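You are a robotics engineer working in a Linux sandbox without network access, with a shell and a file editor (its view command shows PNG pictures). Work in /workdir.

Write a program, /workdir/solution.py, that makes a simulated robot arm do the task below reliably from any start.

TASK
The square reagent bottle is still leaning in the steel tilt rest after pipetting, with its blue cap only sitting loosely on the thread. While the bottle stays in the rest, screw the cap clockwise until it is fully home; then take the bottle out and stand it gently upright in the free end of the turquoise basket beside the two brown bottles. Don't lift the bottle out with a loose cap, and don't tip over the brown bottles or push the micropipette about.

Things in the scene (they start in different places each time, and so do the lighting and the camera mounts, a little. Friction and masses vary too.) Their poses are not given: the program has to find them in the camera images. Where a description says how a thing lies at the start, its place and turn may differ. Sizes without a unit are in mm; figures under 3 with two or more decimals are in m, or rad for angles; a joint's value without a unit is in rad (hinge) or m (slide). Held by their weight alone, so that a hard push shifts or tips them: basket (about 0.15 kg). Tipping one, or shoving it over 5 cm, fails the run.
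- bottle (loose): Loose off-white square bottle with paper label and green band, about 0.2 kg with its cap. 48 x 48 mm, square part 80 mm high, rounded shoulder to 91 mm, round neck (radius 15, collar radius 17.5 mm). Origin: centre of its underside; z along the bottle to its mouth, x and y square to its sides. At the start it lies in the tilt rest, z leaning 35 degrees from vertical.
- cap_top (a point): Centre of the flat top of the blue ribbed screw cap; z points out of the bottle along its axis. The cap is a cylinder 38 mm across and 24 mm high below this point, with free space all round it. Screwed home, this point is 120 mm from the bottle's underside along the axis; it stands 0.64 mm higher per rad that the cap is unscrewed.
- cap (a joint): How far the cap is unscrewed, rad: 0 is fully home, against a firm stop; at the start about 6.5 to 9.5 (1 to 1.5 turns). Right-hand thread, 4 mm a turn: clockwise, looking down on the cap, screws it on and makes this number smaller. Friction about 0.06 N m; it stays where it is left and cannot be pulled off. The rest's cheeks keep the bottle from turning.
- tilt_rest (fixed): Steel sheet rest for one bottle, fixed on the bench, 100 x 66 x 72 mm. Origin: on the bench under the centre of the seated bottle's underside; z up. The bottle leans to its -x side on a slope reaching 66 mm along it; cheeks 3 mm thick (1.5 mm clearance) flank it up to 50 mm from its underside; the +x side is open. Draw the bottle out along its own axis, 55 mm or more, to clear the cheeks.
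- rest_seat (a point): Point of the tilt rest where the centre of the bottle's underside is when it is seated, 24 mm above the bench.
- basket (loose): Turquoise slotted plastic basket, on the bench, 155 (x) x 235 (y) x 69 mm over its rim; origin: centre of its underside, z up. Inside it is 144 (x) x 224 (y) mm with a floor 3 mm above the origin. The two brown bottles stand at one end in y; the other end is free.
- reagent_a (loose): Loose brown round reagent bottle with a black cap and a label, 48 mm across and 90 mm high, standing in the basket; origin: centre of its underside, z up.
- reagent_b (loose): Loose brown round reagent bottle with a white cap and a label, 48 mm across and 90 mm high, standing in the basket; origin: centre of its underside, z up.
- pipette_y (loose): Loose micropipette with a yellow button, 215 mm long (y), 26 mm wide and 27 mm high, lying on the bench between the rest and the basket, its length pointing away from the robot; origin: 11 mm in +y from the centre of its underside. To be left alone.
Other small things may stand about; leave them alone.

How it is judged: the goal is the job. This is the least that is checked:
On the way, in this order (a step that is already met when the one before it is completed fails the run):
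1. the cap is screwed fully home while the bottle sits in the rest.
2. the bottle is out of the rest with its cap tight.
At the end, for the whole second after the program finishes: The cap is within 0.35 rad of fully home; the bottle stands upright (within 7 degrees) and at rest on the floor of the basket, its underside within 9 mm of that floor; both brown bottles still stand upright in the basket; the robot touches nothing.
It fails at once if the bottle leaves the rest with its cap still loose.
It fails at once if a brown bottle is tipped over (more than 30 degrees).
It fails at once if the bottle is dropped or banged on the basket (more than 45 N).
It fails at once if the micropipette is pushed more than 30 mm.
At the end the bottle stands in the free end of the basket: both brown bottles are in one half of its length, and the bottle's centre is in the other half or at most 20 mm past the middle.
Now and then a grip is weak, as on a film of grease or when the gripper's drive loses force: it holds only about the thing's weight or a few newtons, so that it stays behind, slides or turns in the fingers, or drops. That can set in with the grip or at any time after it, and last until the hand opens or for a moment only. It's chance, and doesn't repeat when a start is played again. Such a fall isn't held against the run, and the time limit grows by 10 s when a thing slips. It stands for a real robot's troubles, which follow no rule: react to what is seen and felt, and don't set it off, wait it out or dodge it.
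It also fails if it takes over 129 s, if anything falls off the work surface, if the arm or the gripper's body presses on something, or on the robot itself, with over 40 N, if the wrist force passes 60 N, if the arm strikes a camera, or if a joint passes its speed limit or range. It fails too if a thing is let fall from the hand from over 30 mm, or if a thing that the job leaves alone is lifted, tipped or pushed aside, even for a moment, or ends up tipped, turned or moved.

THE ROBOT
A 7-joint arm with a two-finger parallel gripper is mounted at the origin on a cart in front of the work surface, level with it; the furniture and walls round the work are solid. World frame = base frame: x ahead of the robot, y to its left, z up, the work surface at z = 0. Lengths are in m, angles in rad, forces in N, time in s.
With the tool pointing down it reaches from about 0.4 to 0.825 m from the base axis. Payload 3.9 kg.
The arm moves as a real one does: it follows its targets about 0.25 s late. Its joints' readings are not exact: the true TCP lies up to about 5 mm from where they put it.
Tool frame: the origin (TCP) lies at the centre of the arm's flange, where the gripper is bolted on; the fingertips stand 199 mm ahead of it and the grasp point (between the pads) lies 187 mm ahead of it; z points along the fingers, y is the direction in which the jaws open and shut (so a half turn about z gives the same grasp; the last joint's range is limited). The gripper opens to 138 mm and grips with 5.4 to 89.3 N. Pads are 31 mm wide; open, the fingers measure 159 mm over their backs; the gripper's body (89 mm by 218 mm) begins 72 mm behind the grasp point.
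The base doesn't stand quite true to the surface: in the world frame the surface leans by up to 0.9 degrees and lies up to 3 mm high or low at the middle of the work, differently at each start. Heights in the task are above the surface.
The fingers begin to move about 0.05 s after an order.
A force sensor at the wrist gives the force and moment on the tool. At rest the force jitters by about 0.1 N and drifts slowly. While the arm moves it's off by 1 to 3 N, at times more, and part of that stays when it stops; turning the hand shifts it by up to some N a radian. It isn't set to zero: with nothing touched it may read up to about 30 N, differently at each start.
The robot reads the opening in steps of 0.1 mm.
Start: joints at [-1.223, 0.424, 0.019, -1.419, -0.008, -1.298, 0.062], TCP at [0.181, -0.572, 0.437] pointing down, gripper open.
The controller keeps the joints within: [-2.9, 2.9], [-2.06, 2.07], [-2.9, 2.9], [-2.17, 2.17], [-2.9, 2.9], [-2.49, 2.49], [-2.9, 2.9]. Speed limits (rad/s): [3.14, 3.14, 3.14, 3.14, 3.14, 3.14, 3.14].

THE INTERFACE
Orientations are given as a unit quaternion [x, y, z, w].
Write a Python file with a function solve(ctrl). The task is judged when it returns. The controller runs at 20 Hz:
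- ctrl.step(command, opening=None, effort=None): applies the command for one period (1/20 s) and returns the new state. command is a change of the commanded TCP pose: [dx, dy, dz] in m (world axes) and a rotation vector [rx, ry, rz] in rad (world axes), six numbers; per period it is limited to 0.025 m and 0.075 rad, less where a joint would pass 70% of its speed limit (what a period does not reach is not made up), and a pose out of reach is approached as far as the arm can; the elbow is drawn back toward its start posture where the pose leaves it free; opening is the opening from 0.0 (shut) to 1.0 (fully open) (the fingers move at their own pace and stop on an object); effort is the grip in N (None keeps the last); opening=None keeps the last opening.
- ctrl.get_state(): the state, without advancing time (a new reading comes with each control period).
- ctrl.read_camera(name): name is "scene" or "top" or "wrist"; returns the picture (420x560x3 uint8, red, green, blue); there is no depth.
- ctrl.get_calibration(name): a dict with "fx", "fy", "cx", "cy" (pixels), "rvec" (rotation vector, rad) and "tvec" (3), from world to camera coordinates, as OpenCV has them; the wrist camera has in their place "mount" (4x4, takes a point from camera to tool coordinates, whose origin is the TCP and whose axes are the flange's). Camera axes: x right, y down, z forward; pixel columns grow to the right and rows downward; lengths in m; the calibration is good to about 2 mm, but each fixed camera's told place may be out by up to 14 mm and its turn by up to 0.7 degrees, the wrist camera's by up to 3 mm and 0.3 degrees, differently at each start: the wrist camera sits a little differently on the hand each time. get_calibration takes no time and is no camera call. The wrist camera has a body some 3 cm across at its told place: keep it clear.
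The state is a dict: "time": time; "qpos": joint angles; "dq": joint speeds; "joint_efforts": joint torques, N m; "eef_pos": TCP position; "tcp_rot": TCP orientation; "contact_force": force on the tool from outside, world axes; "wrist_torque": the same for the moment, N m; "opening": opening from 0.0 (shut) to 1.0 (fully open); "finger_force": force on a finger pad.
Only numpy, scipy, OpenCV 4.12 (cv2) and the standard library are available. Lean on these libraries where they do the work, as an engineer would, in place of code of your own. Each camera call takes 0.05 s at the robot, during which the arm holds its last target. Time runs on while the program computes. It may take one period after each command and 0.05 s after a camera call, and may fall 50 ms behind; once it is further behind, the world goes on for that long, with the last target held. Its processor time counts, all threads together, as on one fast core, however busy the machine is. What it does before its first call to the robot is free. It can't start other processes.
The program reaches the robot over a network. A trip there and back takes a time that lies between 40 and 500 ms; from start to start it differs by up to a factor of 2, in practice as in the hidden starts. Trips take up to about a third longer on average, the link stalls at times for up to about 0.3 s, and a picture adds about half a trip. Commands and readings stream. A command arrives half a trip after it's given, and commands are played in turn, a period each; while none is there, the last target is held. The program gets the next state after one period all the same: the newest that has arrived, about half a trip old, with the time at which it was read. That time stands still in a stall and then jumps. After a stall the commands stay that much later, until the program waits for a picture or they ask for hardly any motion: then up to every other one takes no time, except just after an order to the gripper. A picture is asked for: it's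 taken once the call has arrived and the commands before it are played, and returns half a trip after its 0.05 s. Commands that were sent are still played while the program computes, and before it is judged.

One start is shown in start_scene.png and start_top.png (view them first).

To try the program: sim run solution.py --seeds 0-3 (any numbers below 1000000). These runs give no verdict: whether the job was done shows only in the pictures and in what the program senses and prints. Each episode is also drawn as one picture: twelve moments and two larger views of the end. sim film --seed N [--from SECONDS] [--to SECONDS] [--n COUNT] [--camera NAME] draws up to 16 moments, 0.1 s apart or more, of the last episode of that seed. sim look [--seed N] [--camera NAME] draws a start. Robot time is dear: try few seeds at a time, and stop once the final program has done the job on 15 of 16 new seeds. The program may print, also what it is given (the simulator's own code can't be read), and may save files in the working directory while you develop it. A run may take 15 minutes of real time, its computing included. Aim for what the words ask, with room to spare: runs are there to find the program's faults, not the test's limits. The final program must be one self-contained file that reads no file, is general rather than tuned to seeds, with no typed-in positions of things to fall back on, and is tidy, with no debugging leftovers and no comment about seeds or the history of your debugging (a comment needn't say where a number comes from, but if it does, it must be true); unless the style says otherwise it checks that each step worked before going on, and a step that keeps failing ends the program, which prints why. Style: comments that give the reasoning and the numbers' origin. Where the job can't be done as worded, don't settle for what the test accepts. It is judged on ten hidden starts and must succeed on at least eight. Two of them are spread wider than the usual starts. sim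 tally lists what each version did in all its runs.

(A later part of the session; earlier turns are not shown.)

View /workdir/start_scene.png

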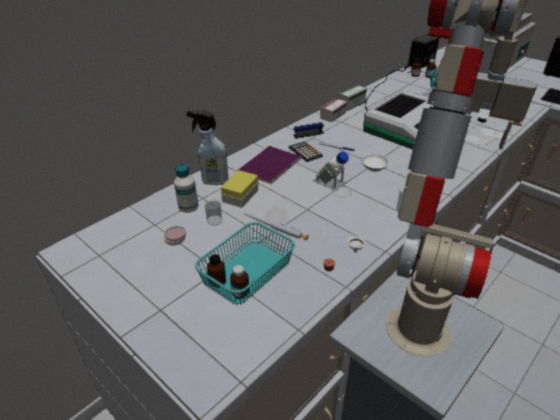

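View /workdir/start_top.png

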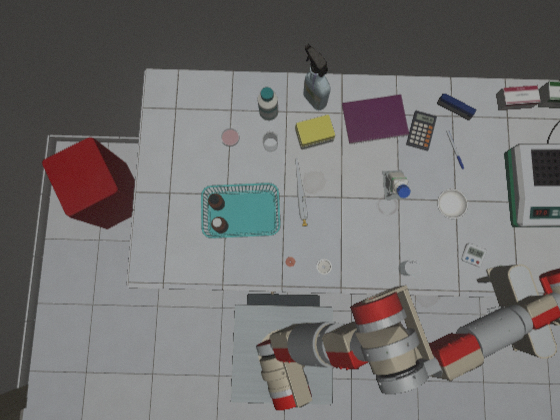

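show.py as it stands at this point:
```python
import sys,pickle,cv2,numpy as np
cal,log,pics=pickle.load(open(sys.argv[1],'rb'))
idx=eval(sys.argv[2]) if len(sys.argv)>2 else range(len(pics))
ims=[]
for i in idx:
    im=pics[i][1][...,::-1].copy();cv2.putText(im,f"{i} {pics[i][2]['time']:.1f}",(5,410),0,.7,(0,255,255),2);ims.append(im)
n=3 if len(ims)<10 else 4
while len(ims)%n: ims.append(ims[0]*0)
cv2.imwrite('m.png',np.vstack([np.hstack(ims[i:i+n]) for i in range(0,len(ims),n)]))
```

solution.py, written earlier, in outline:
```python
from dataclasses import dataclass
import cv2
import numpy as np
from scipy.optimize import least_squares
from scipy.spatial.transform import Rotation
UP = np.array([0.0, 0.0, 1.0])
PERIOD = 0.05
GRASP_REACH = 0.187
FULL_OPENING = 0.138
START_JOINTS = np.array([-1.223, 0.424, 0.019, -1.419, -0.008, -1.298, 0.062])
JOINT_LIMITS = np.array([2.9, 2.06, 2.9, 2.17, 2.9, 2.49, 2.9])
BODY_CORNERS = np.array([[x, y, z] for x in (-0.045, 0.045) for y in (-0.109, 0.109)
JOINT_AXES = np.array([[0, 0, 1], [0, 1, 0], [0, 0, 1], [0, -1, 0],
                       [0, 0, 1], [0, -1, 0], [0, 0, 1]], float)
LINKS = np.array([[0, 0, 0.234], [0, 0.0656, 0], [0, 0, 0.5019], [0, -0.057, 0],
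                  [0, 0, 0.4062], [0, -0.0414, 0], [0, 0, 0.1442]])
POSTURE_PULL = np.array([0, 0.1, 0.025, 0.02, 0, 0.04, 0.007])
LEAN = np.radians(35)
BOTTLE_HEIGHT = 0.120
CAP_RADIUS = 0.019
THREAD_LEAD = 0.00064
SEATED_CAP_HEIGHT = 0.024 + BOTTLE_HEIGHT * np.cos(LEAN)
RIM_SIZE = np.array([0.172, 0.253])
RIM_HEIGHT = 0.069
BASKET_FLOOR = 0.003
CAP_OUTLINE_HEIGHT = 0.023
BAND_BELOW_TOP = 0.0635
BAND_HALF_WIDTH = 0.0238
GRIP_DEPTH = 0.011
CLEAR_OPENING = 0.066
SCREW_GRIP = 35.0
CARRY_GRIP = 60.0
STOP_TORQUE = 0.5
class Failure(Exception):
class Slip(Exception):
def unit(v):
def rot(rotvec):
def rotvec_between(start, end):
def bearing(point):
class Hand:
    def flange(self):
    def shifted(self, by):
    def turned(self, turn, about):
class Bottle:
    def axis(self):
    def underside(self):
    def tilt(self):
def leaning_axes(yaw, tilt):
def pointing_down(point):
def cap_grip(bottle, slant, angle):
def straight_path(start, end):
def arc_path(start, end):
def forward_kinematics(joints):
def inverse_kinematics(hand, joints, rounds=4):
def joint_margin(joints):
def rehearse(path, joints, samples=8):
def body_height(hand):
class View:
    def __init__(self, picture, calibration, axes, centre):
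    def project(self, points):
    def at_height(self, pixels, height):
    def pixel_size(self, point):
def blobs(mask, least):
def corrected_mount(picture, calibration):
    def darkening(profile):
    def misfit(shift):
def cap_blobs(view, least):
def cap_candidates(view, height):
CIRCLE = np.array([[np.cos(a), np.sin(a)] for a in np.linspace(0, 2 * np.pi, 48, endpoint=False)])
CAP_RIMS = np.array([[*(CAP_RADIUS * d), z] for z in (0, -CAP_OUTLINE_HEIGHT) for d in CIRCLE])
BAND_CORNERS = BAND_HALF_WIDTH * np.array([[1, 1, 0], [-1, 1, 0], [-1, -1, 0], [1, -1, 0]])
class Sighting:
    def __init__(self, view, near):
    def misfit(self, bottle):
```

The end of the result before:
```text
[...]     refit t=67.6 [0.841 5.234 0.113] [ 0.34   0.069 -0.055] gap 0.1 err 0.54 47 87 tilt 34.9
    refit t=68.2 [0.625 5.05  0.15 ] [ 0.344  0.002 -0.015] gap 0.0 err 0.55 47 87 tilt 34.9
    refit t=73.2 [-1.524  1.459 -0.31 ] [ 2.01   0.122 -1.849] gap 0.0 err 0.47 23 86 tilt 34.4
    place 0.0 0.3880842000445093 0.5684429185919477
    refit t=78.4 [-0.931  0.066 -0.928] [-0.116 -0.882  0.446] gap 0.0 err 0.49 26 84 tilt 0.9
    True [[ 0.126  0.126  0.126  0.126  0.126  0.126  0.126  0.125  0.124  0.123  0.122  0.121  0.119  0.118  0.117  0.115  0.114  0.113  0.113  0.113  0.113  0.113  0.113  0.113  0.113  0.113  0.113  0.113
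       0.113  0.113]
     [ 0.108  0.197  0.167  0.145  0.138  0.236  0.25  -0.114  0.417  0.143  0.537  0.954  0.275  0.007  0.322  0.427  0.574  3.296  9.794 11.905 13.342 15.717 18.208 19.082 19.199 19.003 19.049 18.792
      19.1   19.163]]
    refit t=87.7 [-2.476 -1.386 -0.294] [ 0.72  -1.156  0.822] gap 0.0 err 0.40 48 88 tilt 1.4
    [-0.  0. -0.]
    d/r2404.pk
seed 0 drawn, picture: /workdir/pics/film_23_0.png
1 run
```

```bash
cd /workdir; python3 show.py d/r2404.pk "range(3,len(pics))"
```

View /workdir/m.png

View /workdir/pics/film_23_0.png

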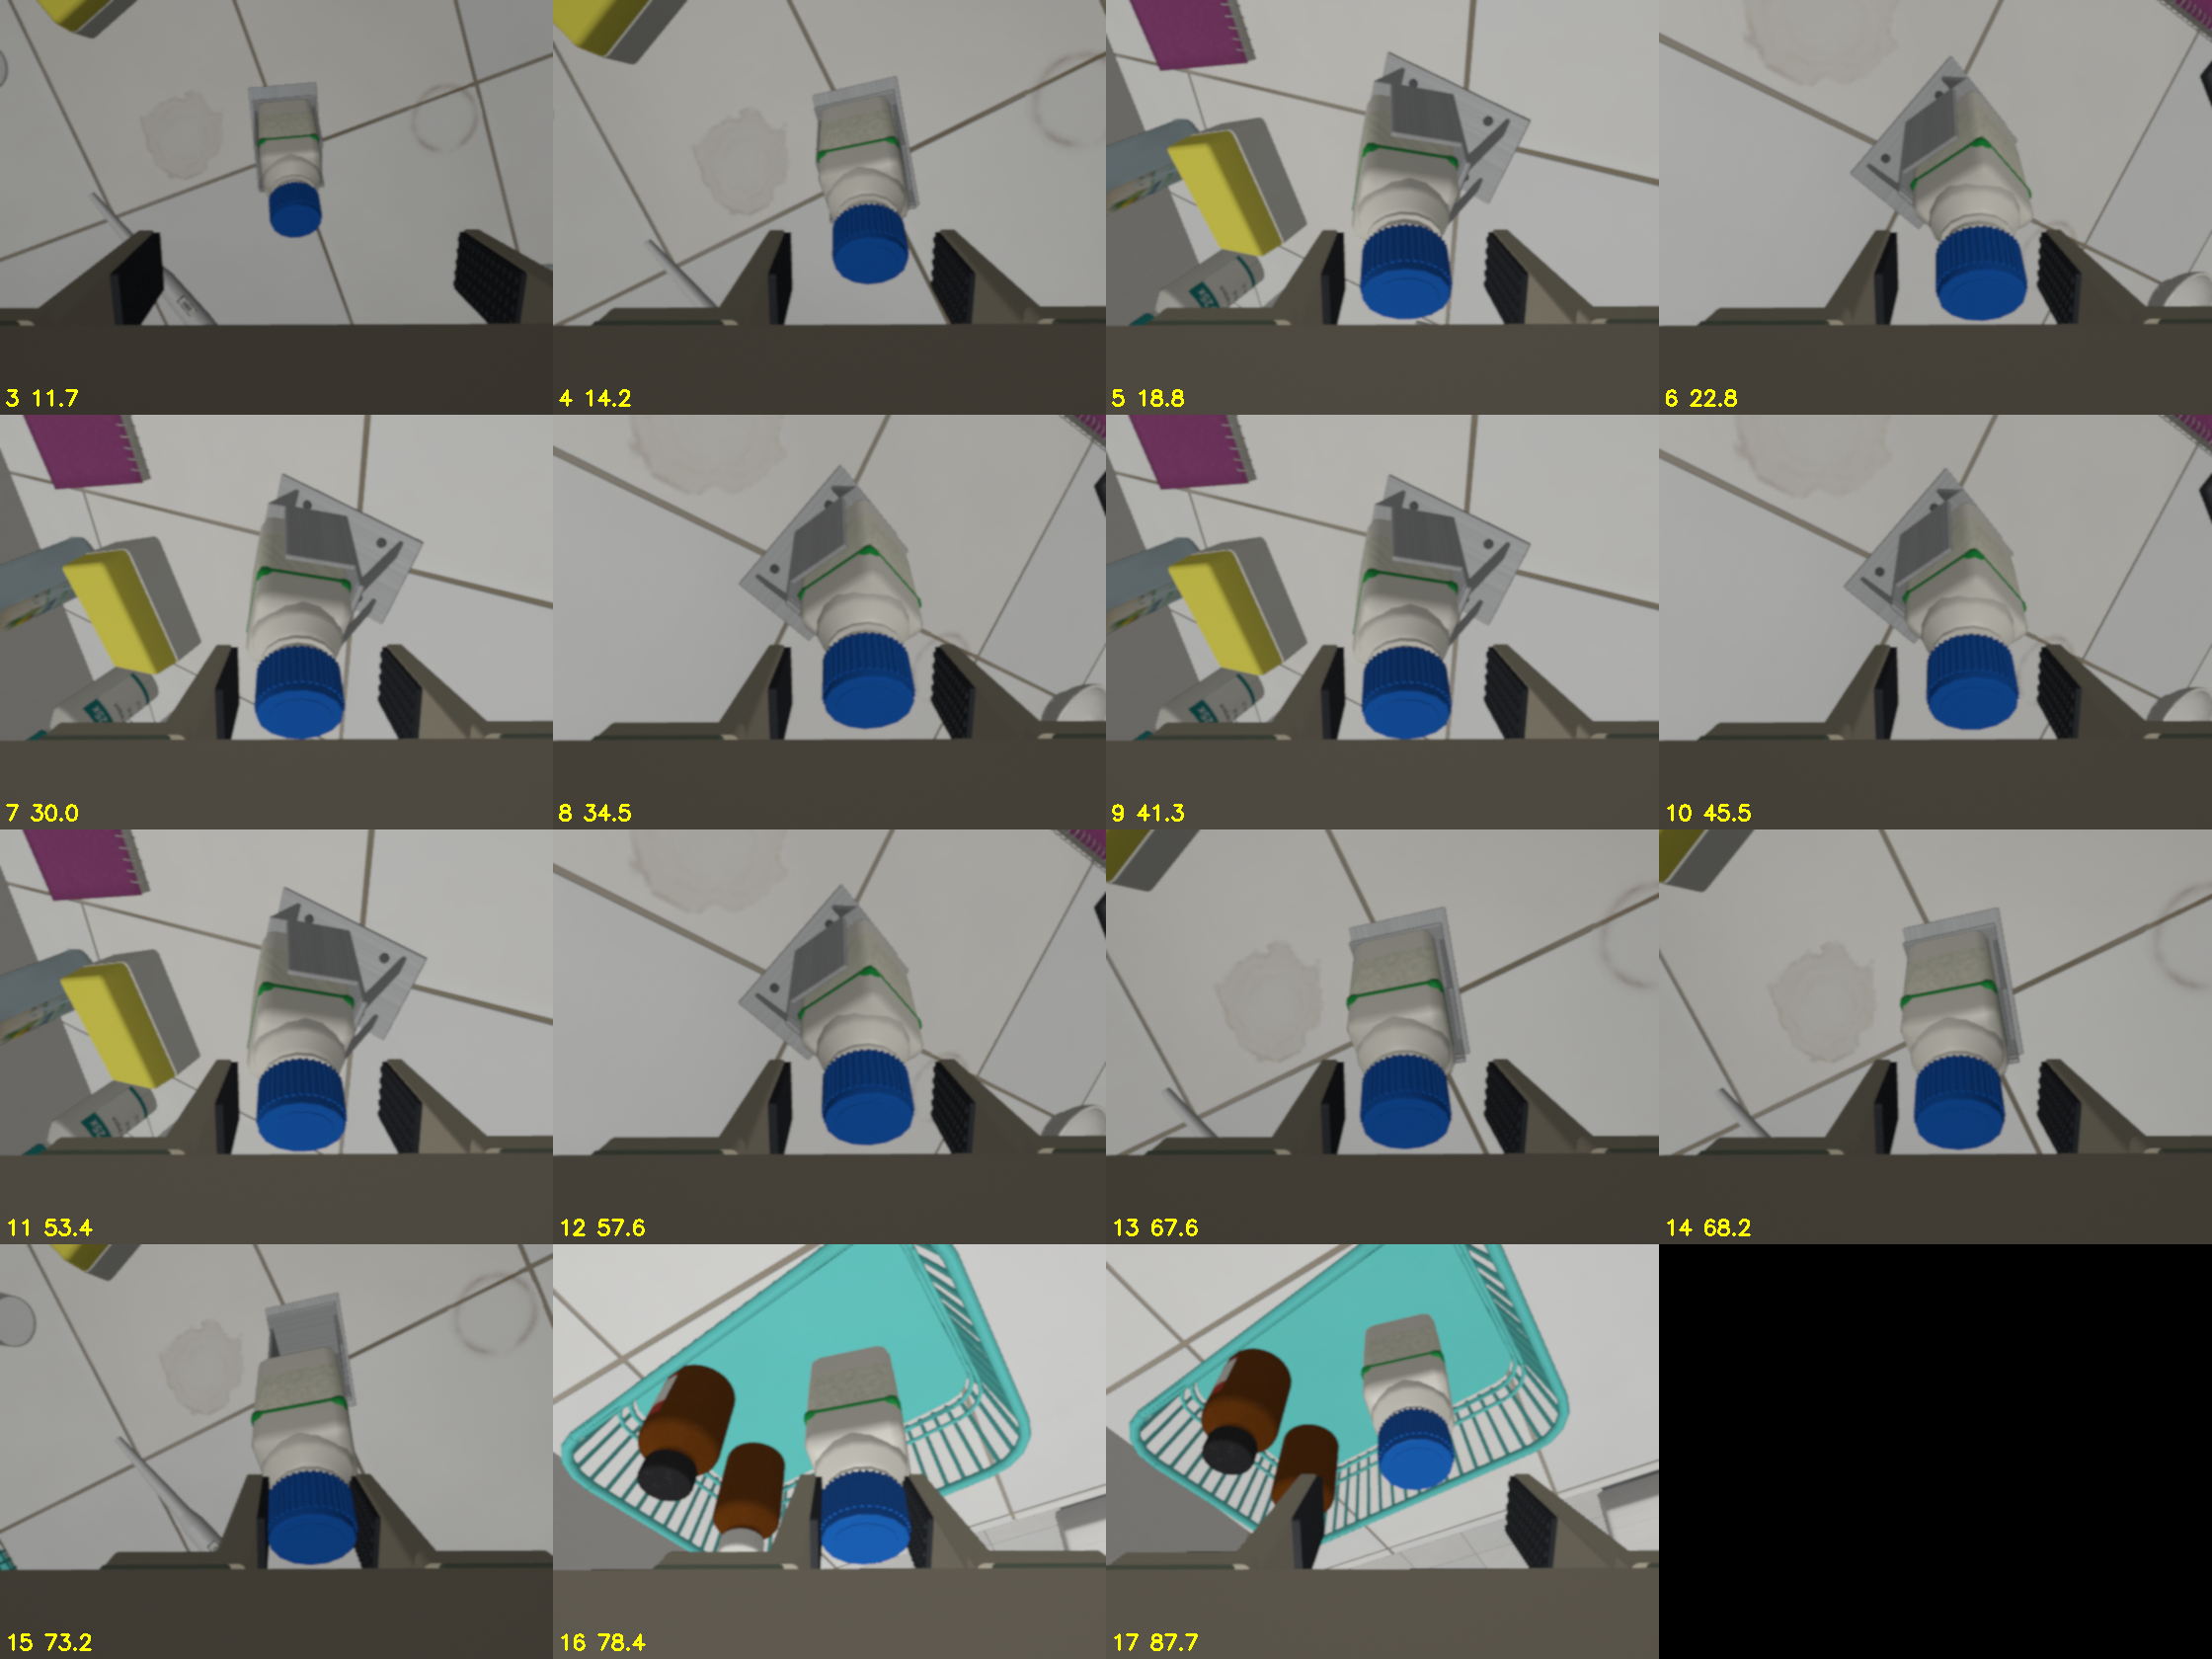

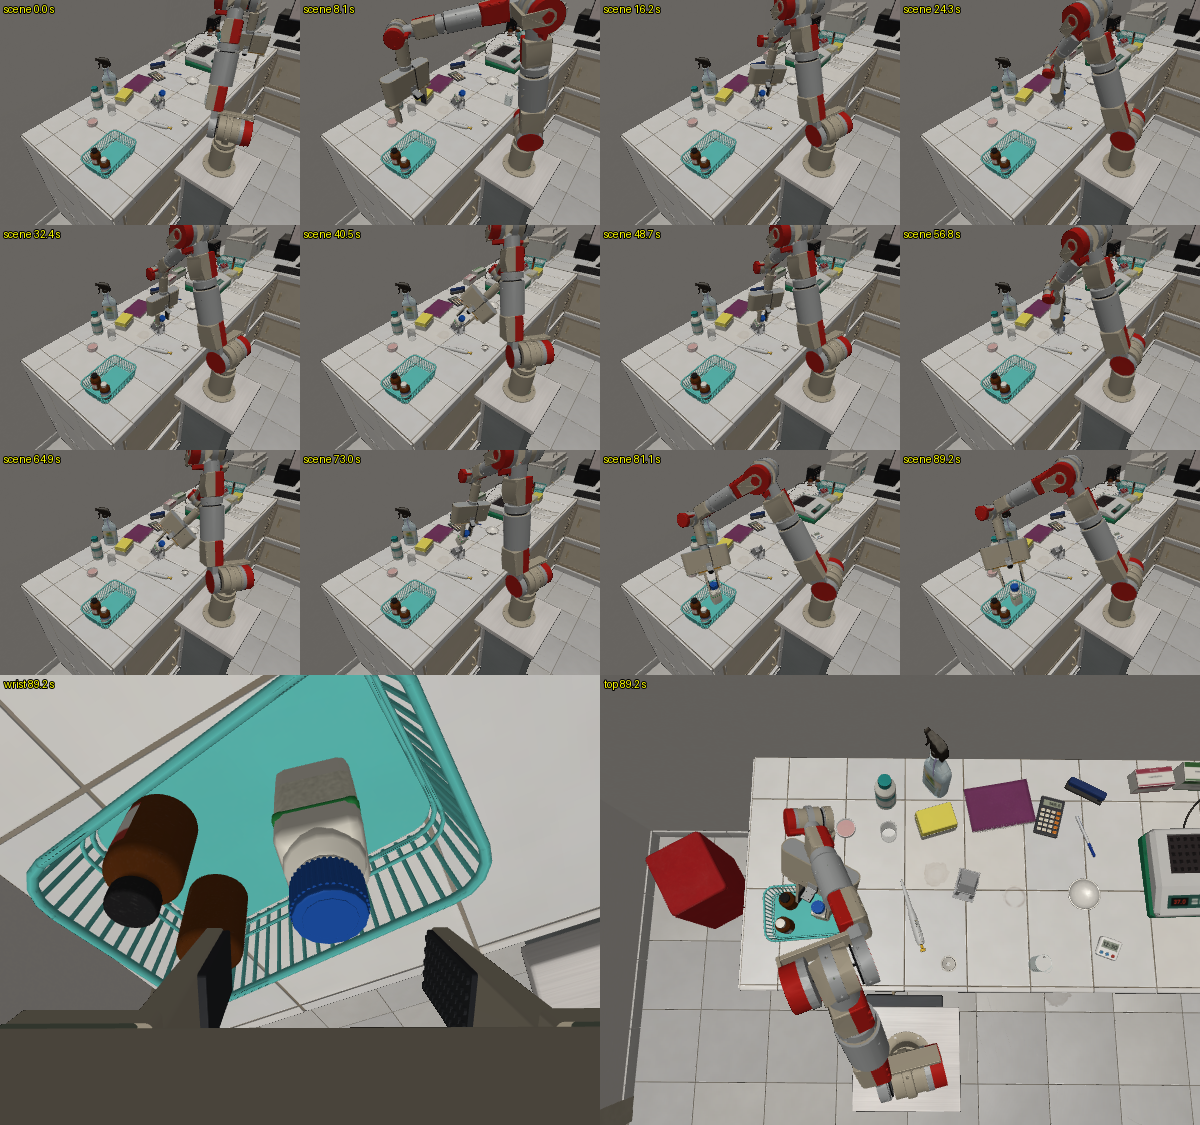

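```bash
cd /workdir; cat > tr.py <<'E'
import sys,pickle,numpy as np
from solution import *
np.set_printoptions(precision=1,suppress=True,linewidth=220)
cal,log,pics=pickle.load(open(sys.argv[1],'rb'));t0,t1=map(float,sys.argv[2:4]);k=int(sys.argv[4]) if len(sys.argv)>4 else 2
h=forward_kinematics(START_JOINTS)[0];p,M=h.flange,h.axes;f0=None
for i,(c,o,e,s) in enumerate(log):
    p=p+c[:3];M=rot(c[3:])@M
    if t0<s['time']<t1 and (i%k==0 or o is not None):
        A=Rotation.from_quat(s['tcp_rot']).as_matrix();g=s['eef_pos']+.187*A[:,2]
        if f0 is None:f0=s['contact_force']
        print('%.2f'%s['time'],o,1000*(g-p-.187*M[:,2]),'%.3f'%np.linalg.norm(rotvec_between(A,M)),s['contact_force']-f0,'w%.1f ff%.1f'%(s['opening']*138,s['finger_force']),np.array2string(s['qpos'],precision=3))
E
python3 tr.py d/r2404.pk 30 41.5 3; python3 tr.py d/r2404.pk 60.5 66 2
```

```text
30.14 None [ 0.5  1.5 -0.7] 0.004 [0. 0. 0.] w66.0 ff0.0 [-0.714  0.401 -0.034 -2.038  1.041 -0.846 -0.045]
30.15 None [ 0.5  1.5 -0.7] 0.061 [-0.1  0.  -0.1] w66.0 ff0.0 [-0.714  0.401 -0.034 -2.038  1.041 -0.846 -0.045]
30.43 None [ 0.5  1.5 -0.7] 0.187 [ 0.4 -0.  -0.2] w66.0 ff0.0 [-0.714  0.401 -0.034 -2.038  1.041 -0.846 -0.045]
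30.59 None [ 0.5  1.5 -0.7] 0.346 [ 0.5  0.1 -0.2] w66.0 ff0.0 [-0.714  0.401 -0.034 -2.038  1.041 -0.846 -0.045]
30.73 None [ 0.5  1.5 -0.7] 0.508 [ 0.2  0.1 -0.1] w66.0 ff0.0 [-0.714  0.401 -0.034 -2.038  1.041 -0.846 -0.045]
30.88 None [-1.7  2.2 -2.1] 0.659 [-0.2 -0.3 -0.1] w66.0 ff0.0 [-0.712  0.401 -0.034 -2.038  1.029 -0.846 -0.043]
31.04 None [-3.7  1.6 -3.9] 0.759 [ 0.2 -0.  -0.6] w66.0 ff0.0 [-0.697  0.401 -0.034 -2.023  0.977 -0.846 -0.039]
31.18 None [-5.3 -0.5 -4.9] 0.817 [-0.4 -0.6 -0.5] w66.0 ff0.0 [-0.67   0.399 -0.036 -1.996  0.895 -0.846 -0.036]
31.34 None [-5.1  2.1 -5.2] 0.824 [-0.9  0.   0. ] w66.0 ff0.0 [-0.622  0.395 -0.034 -1.964  0.782 -0.847 -0.033]
31.48 None [-5.3  3.2 -5.6] 0.836 [-1.3 -0.1  0.4] w66.0 ff0.0 [-0.573  0.391 -0.034 -1.938  0.674 -0.845 -0.033]
31.64 None [-5.8  3.4 -6. ] 0.829 [-1.1  0.8 -0.2] w66.0 ff0.0 [-0.516  0.386 -0.034 -1.916  0.552 -0.841 -0.035]
31.78 None [-6.1  3.3 -6.2] 0.838 [-0.1  0.7 -0.8] w66.0 ff0.0 [-0.465  0.382 -0.034 -1.903  0.444 -0.835 -0.04 ]
31.94 None [-6.1  3.8 -6.5] 0.828 [-1.4 -0.5 -1.6] w66.0 ff0.0 [-0.404  0.378 -0.035 -1.896  0.323 -0.826 -0.048]
32.09 None [-6.7  6.7 -6.2] 0.837 [-3.3  0.6 -1. ] w66.0 ff0.0 [-0.342  0.375 -0.039 -1.895  0.218 -0.821 -0.051]
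32.24 None [-1.8  6.  -3.8] 0.826 [-0.8 -0.1 -1.7] w66.0 ff0.0 [-0.277  0.372 -0.047 -1.897  0.105 -0.804 -0.058]
32.39 None [-2.3  5.2 -3.9] 0.769 [-1.7 -0.2 -1.3] w66.0 ff0.0 [-0.212  0.37  -0.06  -1.913 -0.01  -0.785 -0.064]
32.54 None [-2.6  4.5 -4. ] 0.644 [-2.  -0.7 -0.8] w66.0 ff0.0 [-0.144  0.368 -0.078 -1.937 -0.127 -0.761 -0.066]
32.69 None [-2.8  3.7 -4. ] 0.483 [-1.8  0.1 -0.7] w66.0 ff0.0 [-0.072  0.368 -0.102 -1.968 -0.247 -0.732 -0.066]
32.83 None [-2.6  2.9 -3. ] 0.332 [-2.3 -1.3 -1.4] w66.0 ff0.0 [-0.003  0.368 -0.13  -2.002 -0.365 -0.702 -0.058]
32.99 None [-1.7  2.6 -0.8] 0.180 [-2.8 -1.5 -1.7] w66.0 ff0.0 [ 0.071  0.368 -0.167 -2.042 -0.488 -0.668 -0.043]
33.14 None [1.4 3.9 0.3] 0.082 [-0.9 -0.4 -2.5] w66.0 ff0.0 [ 0.122  0.37  -0.196 -2.068 -0.569 -0.638 -0.032]
33.29 None [1.3 3.1 0.5] 0.032 [-1.8 -0.6 -1.3] w66.0 ff0.0 [ 0.148  0.374 -0.216 -2.082 -0.611 -0.625 -0.028]
33.44 None [0.4 1.3 0.1] 0.012 [-2.1 -1.8 -1.4] w66.0 ff0.0 [ 0.16   0.377 -0.228 -2.087 -0.627 -0.619 -0.028]
33.58 None [ 0.   0.5 -0.2] 0.005 [-2.4 -1.6 -1.7] w66.0 ff0.0 [ 0.166  0.38  -0.235 -2.089 -0.631 -0.617 -0.029]
33.74 None [-0.1  0.1 -0.3] 0.001 [-2.2 -1.6 -2. ] w66.0 ff0.0 [ 0.171  0.382 -0.241 -2.089 -0.631 -0.615 -0.033]
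34.64 None [-2.3 -0.3 -1.6] 0.005 [-2.1 -1.8 -1.3] w66.0 ff0.0 [ 0.188  0.387 -0.262 -2.089 -0.619 -0.611 -0.045]
34.80 0.0 [-2.5 -0.4 -1.7] 0.006 [-2.1 -1.7 -1.3] w66.0 ff0.0 [ 0.188  0.387 -0.262 -2.089 -0.619 -0.611 -0.045]
34.94 None [-1.2 -0.4 -1. ] 0.004 [-1.9 -1.7 -1.7] w66.0 ff0.0 [ 0.188  0.387 -0.262 -2.086 -0.619 -0.611 -0.045]
35.09 None [-0.7 -0.4 -0.7] 0.003 [-1.9 -1.9 -1.7] w66.0 ff0.0 [ 0.189  0.387 -0.263 -2.086 -0.618 -0.61  -0.046]
35.25 None [-0.4 -0.2 -0.4] 0.001 [-2.3 -1.9 -1.4] w51.1 ff0.0 [ 0.192  0.387 -0.266 -2.085 -0.616 -0.609 -0.049]
35.40 None [-0.2 -0.3 -0.3] 0.003 [-2.3 -2.2 -0.9] w37.5 ff35.0 [ 0.194  0.388 -0.269 -2.084 -0.615 -0.609 -0.048]
35.55 None [-0.2 -0.3 -0.3] 0.002 [-2.3 -2.4 -0.7] w37.5 ff35.0 [ 0.197  0.388 -0.272 -2.084 -0.612 -0.608 -0.051]
35.68 None [-0.2 -0.2 -0.3] 0.028 [-2.3 -2.6 -0.8] w37.5 ff35.0 [ 0.199  0.389 -0.275 -2.083 -0.61  -0.607 -0.054]
35.85 None [-0.3 -0.2 -0.3] 0.105 [-2.5 -2.6 -0.6] w37.5 ff35.0 [ 0.202  0.39  -0.279 -2.083 -0.608 -0.606 -0.057]
35.99 None [-0.3 -0.2 -0.2] 0.218 [-2.5 -2.7 -0.4] w37.5 ff35.0 [ 0.204  0.391 -0.281 -2.082 -0.606 -0.606 -0.059]
36.14 None [-0.4 -0.3 -0.2] 0.331 [-3.1 -2.5  0.1] w37.5 ff35.0 [ 0.203  0.391 -0.282 -2.08  -0.597 -0.607 -0.063]
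36.30 None [-0.5 -0.6 -0.1] 0.419 [-3.9  0.2  3.3] w37.5 ff35.0 [ 0.19   0.391 -0.278 -2.067 -0.56  -0.616 -0.079]
36.44 None [-1.  -0.7 -0.4] 0.471 [-5.3  3.7 10.9] w37.5 ff35.0 [ 0.159  0.39  -0.26  -2.044 -0.498 -0.64  -0.092]
36.60 None [-1.3 -0.5 -0.7] 0.483 [-6.3  6.4 15.1] w37.5 ff35.0 [ 0.11   0.387 -0.235 -2.012 -0.406 -0.669 -0.106]
36.74 None [-1.5 -0.  -0.9] 0.495 [-6.6  6.4 15.6] w37.5 ff35.0 [ 0.061  0.385 -0.213 -1.983 -0.318 -0.695 -0.117]
36.90 None [-1.6  0.6 -1. ] 0.489 [-5.6  6.7 16.3] w37.4 ff35.0 [ 0.005  0.383 -0.192 -1.954 -0.221 -0.723 -0.123]
37.05 None [-1.6  1.2 -1.2] 0.489 [-5.3  5.5 16.7] w37.4 ff35.0 [-0.048  0.383 -0.174 -1.93  -0.132 -0.747 -0.126]
37.20 None [-1.5  1.7 -1.2] 0.490 [-4.9  5.1 16.1] w37.4 ff35.0 [-0.1    0.383 -0.158 -1.909 -0.046 -0.769 -0.126]
37.34 None [-1.5  2.2 -1.1] 0.497 [-3.5  6.  14.1] w37.4 ff35.0 [-0.149  0.383 -0.145 -1.894  0.033 -0.787 -0.122]
37.49 None [-1.2  2.3 -0.9] 0.497 [-2.6  3.7  9.2] w37.4 ff35.0 [-0.2    0.383 -0.132 -1.882  0.115 -0.803 -0.116]
37.65 None [-0.9  2.3 -0.6] 0.490 [-1.2  3.1  5.7] w37.5 ff35.0 [-0.254  0.384 -0.119 -1.875  0.2   -0.817 -0.107]
37.79 None [-0.6  2.6 -0.3] 0.497 [0.8 3.3 1.4] w37.5 ff35.0 [-0.302  0.384 -0.108 -1.872  0.275 -0.827 -0.098]
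37.94 None [-0.3  2.8  0.1] 0.497 [ 1.3  3.2 -0.7] w37.5 ff35.0 [-0.351  0.385 -0.098 -1.873  0.354 -0.837 -0.088]
38.09 None [1.2 2.5 1.5] 0.498 [-1.4  4.4  0. ] w37.5 ff35.0 [-0.4    0.387 -0.087 -1.874  0.432 -0.848 -0.077]
38.25 None [1.7 2.7 1.8] 0.492 [-2.   4.6 -0.8] w37.5 ff35.0 [-0.451  0.389 -0.077 -1.883  0.515 -0.854 -0.067]
38.39 None [1.9 2.8 2. ] 0.497 [-1.1  4.9 -0.2] w37.5 ff35.0 [-0.494  0.39  -0.069 -1.896  0.591 -0.857 -0.059]
38.54 None [2.1 2.9 2.2] 0.471 [-0.8  5.2 -0.2] w37.5 ff35.0 [-0.539  0.392 -0.06  -1.914  0.672 -0.859 -0.053]
38.70 None [1.9 2.5 2.2] 0.392 [0.7 5.3 0.5] w37.5 ff35.0 [-0.585  0.394 -0.053 -1.936  0.757 -0.859 -0.049]
38.85 None [1.6 2.2 2.1] 0.283 [0.8 5.  1.1] w37.5 ff35.0 [-0.625  0.397 -0.047 -1.961  0.839 -0.859 -0.049]
39.00 None [1.9 2.1 2.2] 0.171 [1.3 5.3 1.5] w37.5 ff35.0 [-0.661  0.4   -0.043 -1.987  0.921 -0.858 -0.048]
39.15 None [2.1 1.9 2.4] 0.088 [1.5 5.8 1.2] w37.5 ff35.0 [-0.687  0.402 -0.041 -2.008  0.983 -0.858 -0.05 ]
39.30 None [2.2 1.7 2.5] 0.045 [1.4 5.  1.4] w37.5 ff35.0 [-0.7    0.404 -0.04  -2.019  1.017 -0.859 -0.052]
39.45 None [2.3 1.7 2.5] 0.030 [1.3 5.2 1.8] w37.5 ff35.0 [-0.705  0.404 -0.039 -2.024  1.029 -0.859 -0.052]
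39.59 None [2.3 1.7 2.5] 0.026 [1.5 5.4 1.6] w37.5 ff35.0 [-0.706  0.405 -0.039 -2.025  1.033 -0.858 -0.053]
39.64 0.47826086956521735 [2.3 1.7 2.5] 0.025 [1.6 5.6 1.6] w37.5 ff35.0 [-0.706  0.405 -0.039 -2.026  1.033 -0.858 -0.053]
39.75 None [2.3 1.7 2.5] 0.024 [1.5 5.4 1.6] w37.5 ff35.0 [-0.707  0.405 -0.039 -2.026  1.034 -0.859 -0.053]
39.90 None [2.3 1.7 2.5] 0.024 [1.5 5.5 1.6] w37.5 ff35.0 [-0.707  0.405 -0.039 -2.026  1.035 -0.858 -0.053]
40.05 None [ 2.4 -0.8  1.6] 0.020 [-1.5  5.8  1. ] w40.6 ff0.0 [-0.707  0.405 -0.04  -2.026  1.034 -0.851 -0.051]
40.20 None [-1.  -8.7  0.2] 0.013 [ 0.1 -0.8  0. ] w64.0 ff0.0 [-0.72   0.405 -0.042 -2.028  1.035 -0.847 -0.051]
40.35 None [-1.5 -6.3 -0.2] 0.008 [0.1 0.1 0.2] w65.9 ff0.0 [-0.72   0.405 -0.04  -2.032  1.038 -0.847 -0.048]
40.50 None [-0.1 -1.6 -0.4] 0.003 [ 0.6 -0.5 -0.3] w66.0 ff0.0 [-0.715  0.405 -0.037 -2.034  1.04  -0.847 -0.046]
40.65 None [ 0.4  0.5 -0.5] 0.003 [-0.3 -0.8 -0.1] w66.0 ff0.0 [-0.711  0.405 -0.037 -2.035  1.041 -0.847 -0.046]
41.41 None [ 0.4  1.1 -0.6] 0.001 [ 0.2  0.3 -0.4] w66.0 ff0.0 [-0.711  0.405 -0.037 -2.035  1.041 -0.847 -0.045]
60.53 None [-1.4  2.6 -1.1] 0.497 [0. 0. 0.] w37.4 ff35.0 [-0.185  0.389 -0.133 -1.885  0.088 -0.794 -0.123]
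60.64 None [-1.1  2.6 -0.9] 0.490 [ 1.  -0.5 -3.2] w37.4 ff35.0 [-0.222  0.389 -0.124 -1.878  0.147 -0.804 -0.118]
60.74 None [-0.8  2.5 -0.6] 0.490 [ 2.5 -1.1 -6.6] w37.4 ff35.0 [-0.256  0.389 -0.116 -1.874  0.2   -0.813 -0.112]
60.84 None [-0.7  2.7 -0.4] 0.490 [ 3.5 -1.4 -9.1] w37.4 ff35.0 [-0.29   0.389 -0.108 -1.871  0.253 -0.821 -0.105]
60.94 None [-0.5  2.9 -0.2] 0.490 [  4.8  -1.3 -10.3] w37.4 ff35.0 [-0.323  0.39  -0.1   -1.871  0.306 -0.827 -0.099]
61.03 None [-0.2  3.   0. ] 0.497 [  3.6  -1.2 -12.2] w37.4 ff35.0 [-0.354  0.391 -0.093 -1.871  0.354 -0.834 -0.093]
61.14 None [0.5 2.9 0.8] 0.491 [  1.8  -0.5 -12.2] w37.4 ff35.0 [-0.389  0.392 -0.086 -1.872  0.41  -0.842 -0.085]
61.24 None [1.6 2.8 1.8] 0.491 [  1.7   0.3 -12.3] w37.4 ff35.0 [-0.421  0.393 -0.079 -1.874  0.462 -0.848 -0.078]
61.34 None [1.8 3.  1.9] 0.492 [  0.7   1.7 -11.4] w37.4 ff35.0 [-0.453  0.394 -0.072 -1.881  0.515 -0.852 -0.071]
61.44 None [2.  3.1 2. ] 0.492 [  0.5  -0.1 -11. ] w37.4 ff35.0 [-0.484  0.396 -0.066 -1.89   0.568 -0.854 -0.066]
61.53 None [2.2 3.2 2.1] 0.493 [  0.9   0.9 -10.9] w37.4 ff35.0 [-0.512  0.397 -0.06  -1.899  0.617 -0.856 -0.061]
61.64 None [2.7 3.3 2.4] 0.469 [  3.1   1.5 -10.2] w37.4 ff35.0 [-0.544  0.398 -0.054 -1.912  0.676 -0.857 -0.062]
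61.71 None [3.1 3.6 2.6] 0.460 [  5.6   3.  -10.4] w37.4 ff35.1 [-0.563  0.399 -0.049 -1.92   0.71  -0.857 -0.065]
61.83 None [3.1 5.3 2.3] 0.377 [  8.6   6.  -18.4] w37.4 ff35.1 [-0.597  0.401 -0.042 -1.939  0.776 -0.858 -0.065]
61.94 None [3.1 7.  2.1] 0.290 [  8.6   7.2 -13.9] w37.4 ff35.1 [-0.625  0.404 -0.037 -1.958  0.839 -0.859 -0.063]
62.04 None [3.3 8.  2.2] 0.220 [  8.2   7.4 -10.9] w37.4 ff35.1 [-0.648  0.406 -0.033 -1.975  0.891 -0.86  -0.063]
62.14 None [3.6 8.9 2.4] 0.165 [  9.2   8.  -12.1] w37.4 ff35.1 [-0.666  0.408 -0.03  -1.989  0.933 -0.861 -0.065]
62.24 None [3.7 9.8 2.5] 0.117 [ 10.    9.1 -12.1] w37.2 ff35.0 [-0.681  0.409 -0.028 -2.002  0.971 -0.862 -0.066]
62.34 None [ 3.8 10.6  2.6] 0.081 [  8.9   9.7 -11.9] w37.2 ff35.0 [-0.691  0.411 -0.027 -2.012  0.999 -0.863 -0.066]
62.43 None [ 4.  10.6  2.7] 0.067 [ 10.1  10.1 -11.9] w37.2 ff35.0 [-0.697  0.411 -0.026 -2.017  1.013 -0.863 -0.07 ]
62.54 None [ 3.7 11.4  2.6] 0.053 [  9.1  11.2 -13.7] w37.1 ff35.1 [-0.7    0.412 -0.026 -2.021  1.023 -0.864 -0.066]
62.64 None [ 3.7 11.5  2.7] 0.050 [  8.9  10.8 -12.6] w37.1 ff35.1 [-0.701  0.412 -0.026 -2.022  1.026 -0.864 -0.067]
62.73 None [ 3.8 11.5  2.7] 0.049 [  9.1  10.6 -12.9] w37.1 ff35.1 [-0.701  0.412 -0.026 -2.023  1.028 -0.864 -0.067]
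62.84 None [ 3.8 11.5  2.7] 0.048 [  9.   10.7 -12.9] w37.1 ff35.1 [-0.702  0.412 -0.026 -2.023  1.028 -0.864 -0.067]
62.94 None [ 3.8 11.5  2.7] 0.048 [  9.   10.9 -12.8] w37.1 ff35.1 [-0.702  0.412 -0.026 -2.023  1.029 -0.864 -0.067]
63.03 None [ 3.8 11.5  2.7] 0.048 [  8.9  10.8 -12.8] w37.1 ff35.1 [-0.702  0.412 -0.026 -2.023  1.029 -0.864 -0.067]
63.13 None [ 3.8 11.5  2.7] 0.048 [  9.   10.9 -12.7] w37.1 ff35.1 [-0.702  0.412 -0.026 -2.023  1.029 -0.864 -0.067]
63.24 None [ 3.8 11.5  2.7] 0.048 [  8.9  10.8 -12.8] w37.1 ff35.1 [-0.702  0.412 -0.026 -2.023  1.029 -0.864 -0.067]
63.33 None [ 3.8 11.5  2.7] 0.048 [  9.   10.8 -12.8] w37.1 ff35.1 [-0.702  0.412 -0.026 -2.023  1.029 -0.864 -0.067]
63.44 None [ 3.8 11.5  2.7] 0.048 [  9.1  10.8 -12.7] w37.1 ff35.1 [-0.702  0.412 -0.026 -2.023  1.029 -0.864 -0.067]
63.54 None [ 3.8 11.5  2.7] 0.048 [  9.   10.8 -12.7] w37.1 ff35.1 [-0.702  0.412 -0.026 -2.023  1.029 -0.864 -0.067]
63.63 0.47826086956521735 [ 3.8 11.5  2.7] 0.048 [  9.   10.7 -12.7] w37.1 ff35.1 [-0.702  0.412 -0.026 -2.023  1.029 -0.864 -0.067]
63.73 None [ 3.8 11.5  2.7] 0.048 [  9.   10.8 -12.7] w37.1 ff35.1 [-0.702  0.412 -0.026 -2.023  1.029 -0.864 -0.067]
63.84 None [ 3.8 11.5  2.7] 0.048 [  9.   10.8 -12.8] w37.1 ff35.1 [-0.702  0.412 -0.026 -2.023  1.029 -0.864 -0.067]
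63.94 None [ 3.8 11.5  2.7] 0.048 [  9.   10.8 -12.7] w37.1 ff35.1 [-0.702  0.412 -0.026 -2.023  1.029 -0.864 -0.067]
64.04 None [3.7 6.2 1.7] 0.025 [ 1.5  1.9 -8.9] w40.3 ff0.0 [-0.704  0.412 -0.028 -2.023  1.028 -0.854 -0.049]
64.13 None [-1.2 -7.5  0.1] 0.012 [-0.8  1.7 -8.5] w59.0 ff0.0 [-0.719  0.412 -0.038 -2.023  1.028 -0.847 -0.054]
64.24 None [-1.4 -9.3 -0. ] 0.014 [  1.6  -3.2 -10. ] w65.3 ff0.0 [-0.721  0.412 -0.038 -2.023  1.029 -0.844 -0.054]
64.34 None [ 0.8 -2.9 -0.2] 0.013 [  2.   -6.1 -11.6] w65.9 ff0.0 [-0.718  0.412 -0.029 -2.026  1.031 -0.843 -0.052]
64.43 None [ 1.7  2.1 -0.2] 0.048 [ 3.8 -0.1 -9. ] w66.0 ff0.0 [-0.712  0.412 -0.027 -2.028  1.033 -0.846 -0.055]
64.54 None [ 0.6 -0.3 -0.6] 0.122 [  2.2  -4.5 -10.9] w66.0 ff0.0 [-0.716  0.412 -0.028 -2.029  1.033 -0.844 -0.056]
64.64 None [ 0.2 -0.7 -0.7] 0.214 [  2.6  -4.  -10.6] w66.0 ff0.0 [-0.718  0.412 -0.028 -2.029  1.033 -0.844 -0.055]
64.74 None [ 0.2 -0.4 -0.7] 0.312 [  2.7  -3.9 -11.1] w66.0 ff0.0 [-0.717  0.412 -0.028 -2.029  1.033 -0.844 -0.054]
64.84 None [-0.1  0.3 -1.1] 0.407 [  2.9  -4.5 -11. ] w66.0 ff0.0 [-0.715  0.412 -0.028 -2.029  1.03  -0.844 -0.052]
64.94 None [-3.3  2.5 -3.4] 0.483 [  1.6  -2.7 -11.4] w66.0 ff0.0 [-0.709  0.412 -0.028 -2.028  1.009 -0.845 -0.049]
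65.04 None [-3.2  1.9 -3.9] 0.536 [  2.4  -4.5 -10.8] w66.0 ff0.0 [-0.697  0.412 -0.028 -2.015  0.974 -0.844 -0.047]
65.14 None [-4.   1.5 -5.2] 0.569 [  1.4  -5.1 -10.9] w66.0 ff0.0 [-0.68   0.412 -0.028 -1.999  0.922 -0.844 -0.045]
65.23 None [-4.1  2.6 -5.7] 0.592 [  1.7  -4.1 -11.3] w66.0 ff0.0 [-0.657  0.41  -0.028 -1.982  0.867 -0.845 -0.043]
65.33 None [-4.3  3.5 -6. ] 0.598 [  2.2  -4.9 -10.2] w66.0 ff0.0 [-0.629  0.408 -0.028 -1.963  0.8   -0.845 -0.042]
65.43 None [-4.7  3.9 -6.2] 0.594 [  2.7  -4.  -12.3] w66.0 ff0.0 [-0.599  0.405 -0.028 -1.945  0.731 -0.845 -0.042]
65.54 None [-5.4  4.2 -6.4] 0.561 [  2.7  -4.6 -10.4] w66.0 ff0.0 [-0.566  0.402 -0.028 -1.929  0.655 -0.845 -0.042]
65.57 None [-5.5  4.2 -6.4] 0.579 [  2.   -4.3 -10.6] w66.0 ff0.0 [-0.558  0.401 -0.028 -1.925  0.637 -0.844 -0.042]
65.57 None [-5.5  4.2 -6.4] 0.595 [  2.   -4.3 -10.6] w66.0 ff0.0 [-0.558  0.401 -0.028 -1.925  0.637 -0.844 -0.042]
65.84 None [-6.2  3.9 -7. ] 0.329 [  1.9  -3.8 -11.1] w66.0 ff0.0 [-0.469  0.394 -0.027 -1.898  0.446 -0.835 -0.05 ]
65.94 None [-5.7  5.1 -6.9] 0.239 [  0.9  -3.9 -11.7] w66.0 ff0.0 [-0.435  0.391 -0.028 -1.893  0.385 -0.83  -0.053]
```

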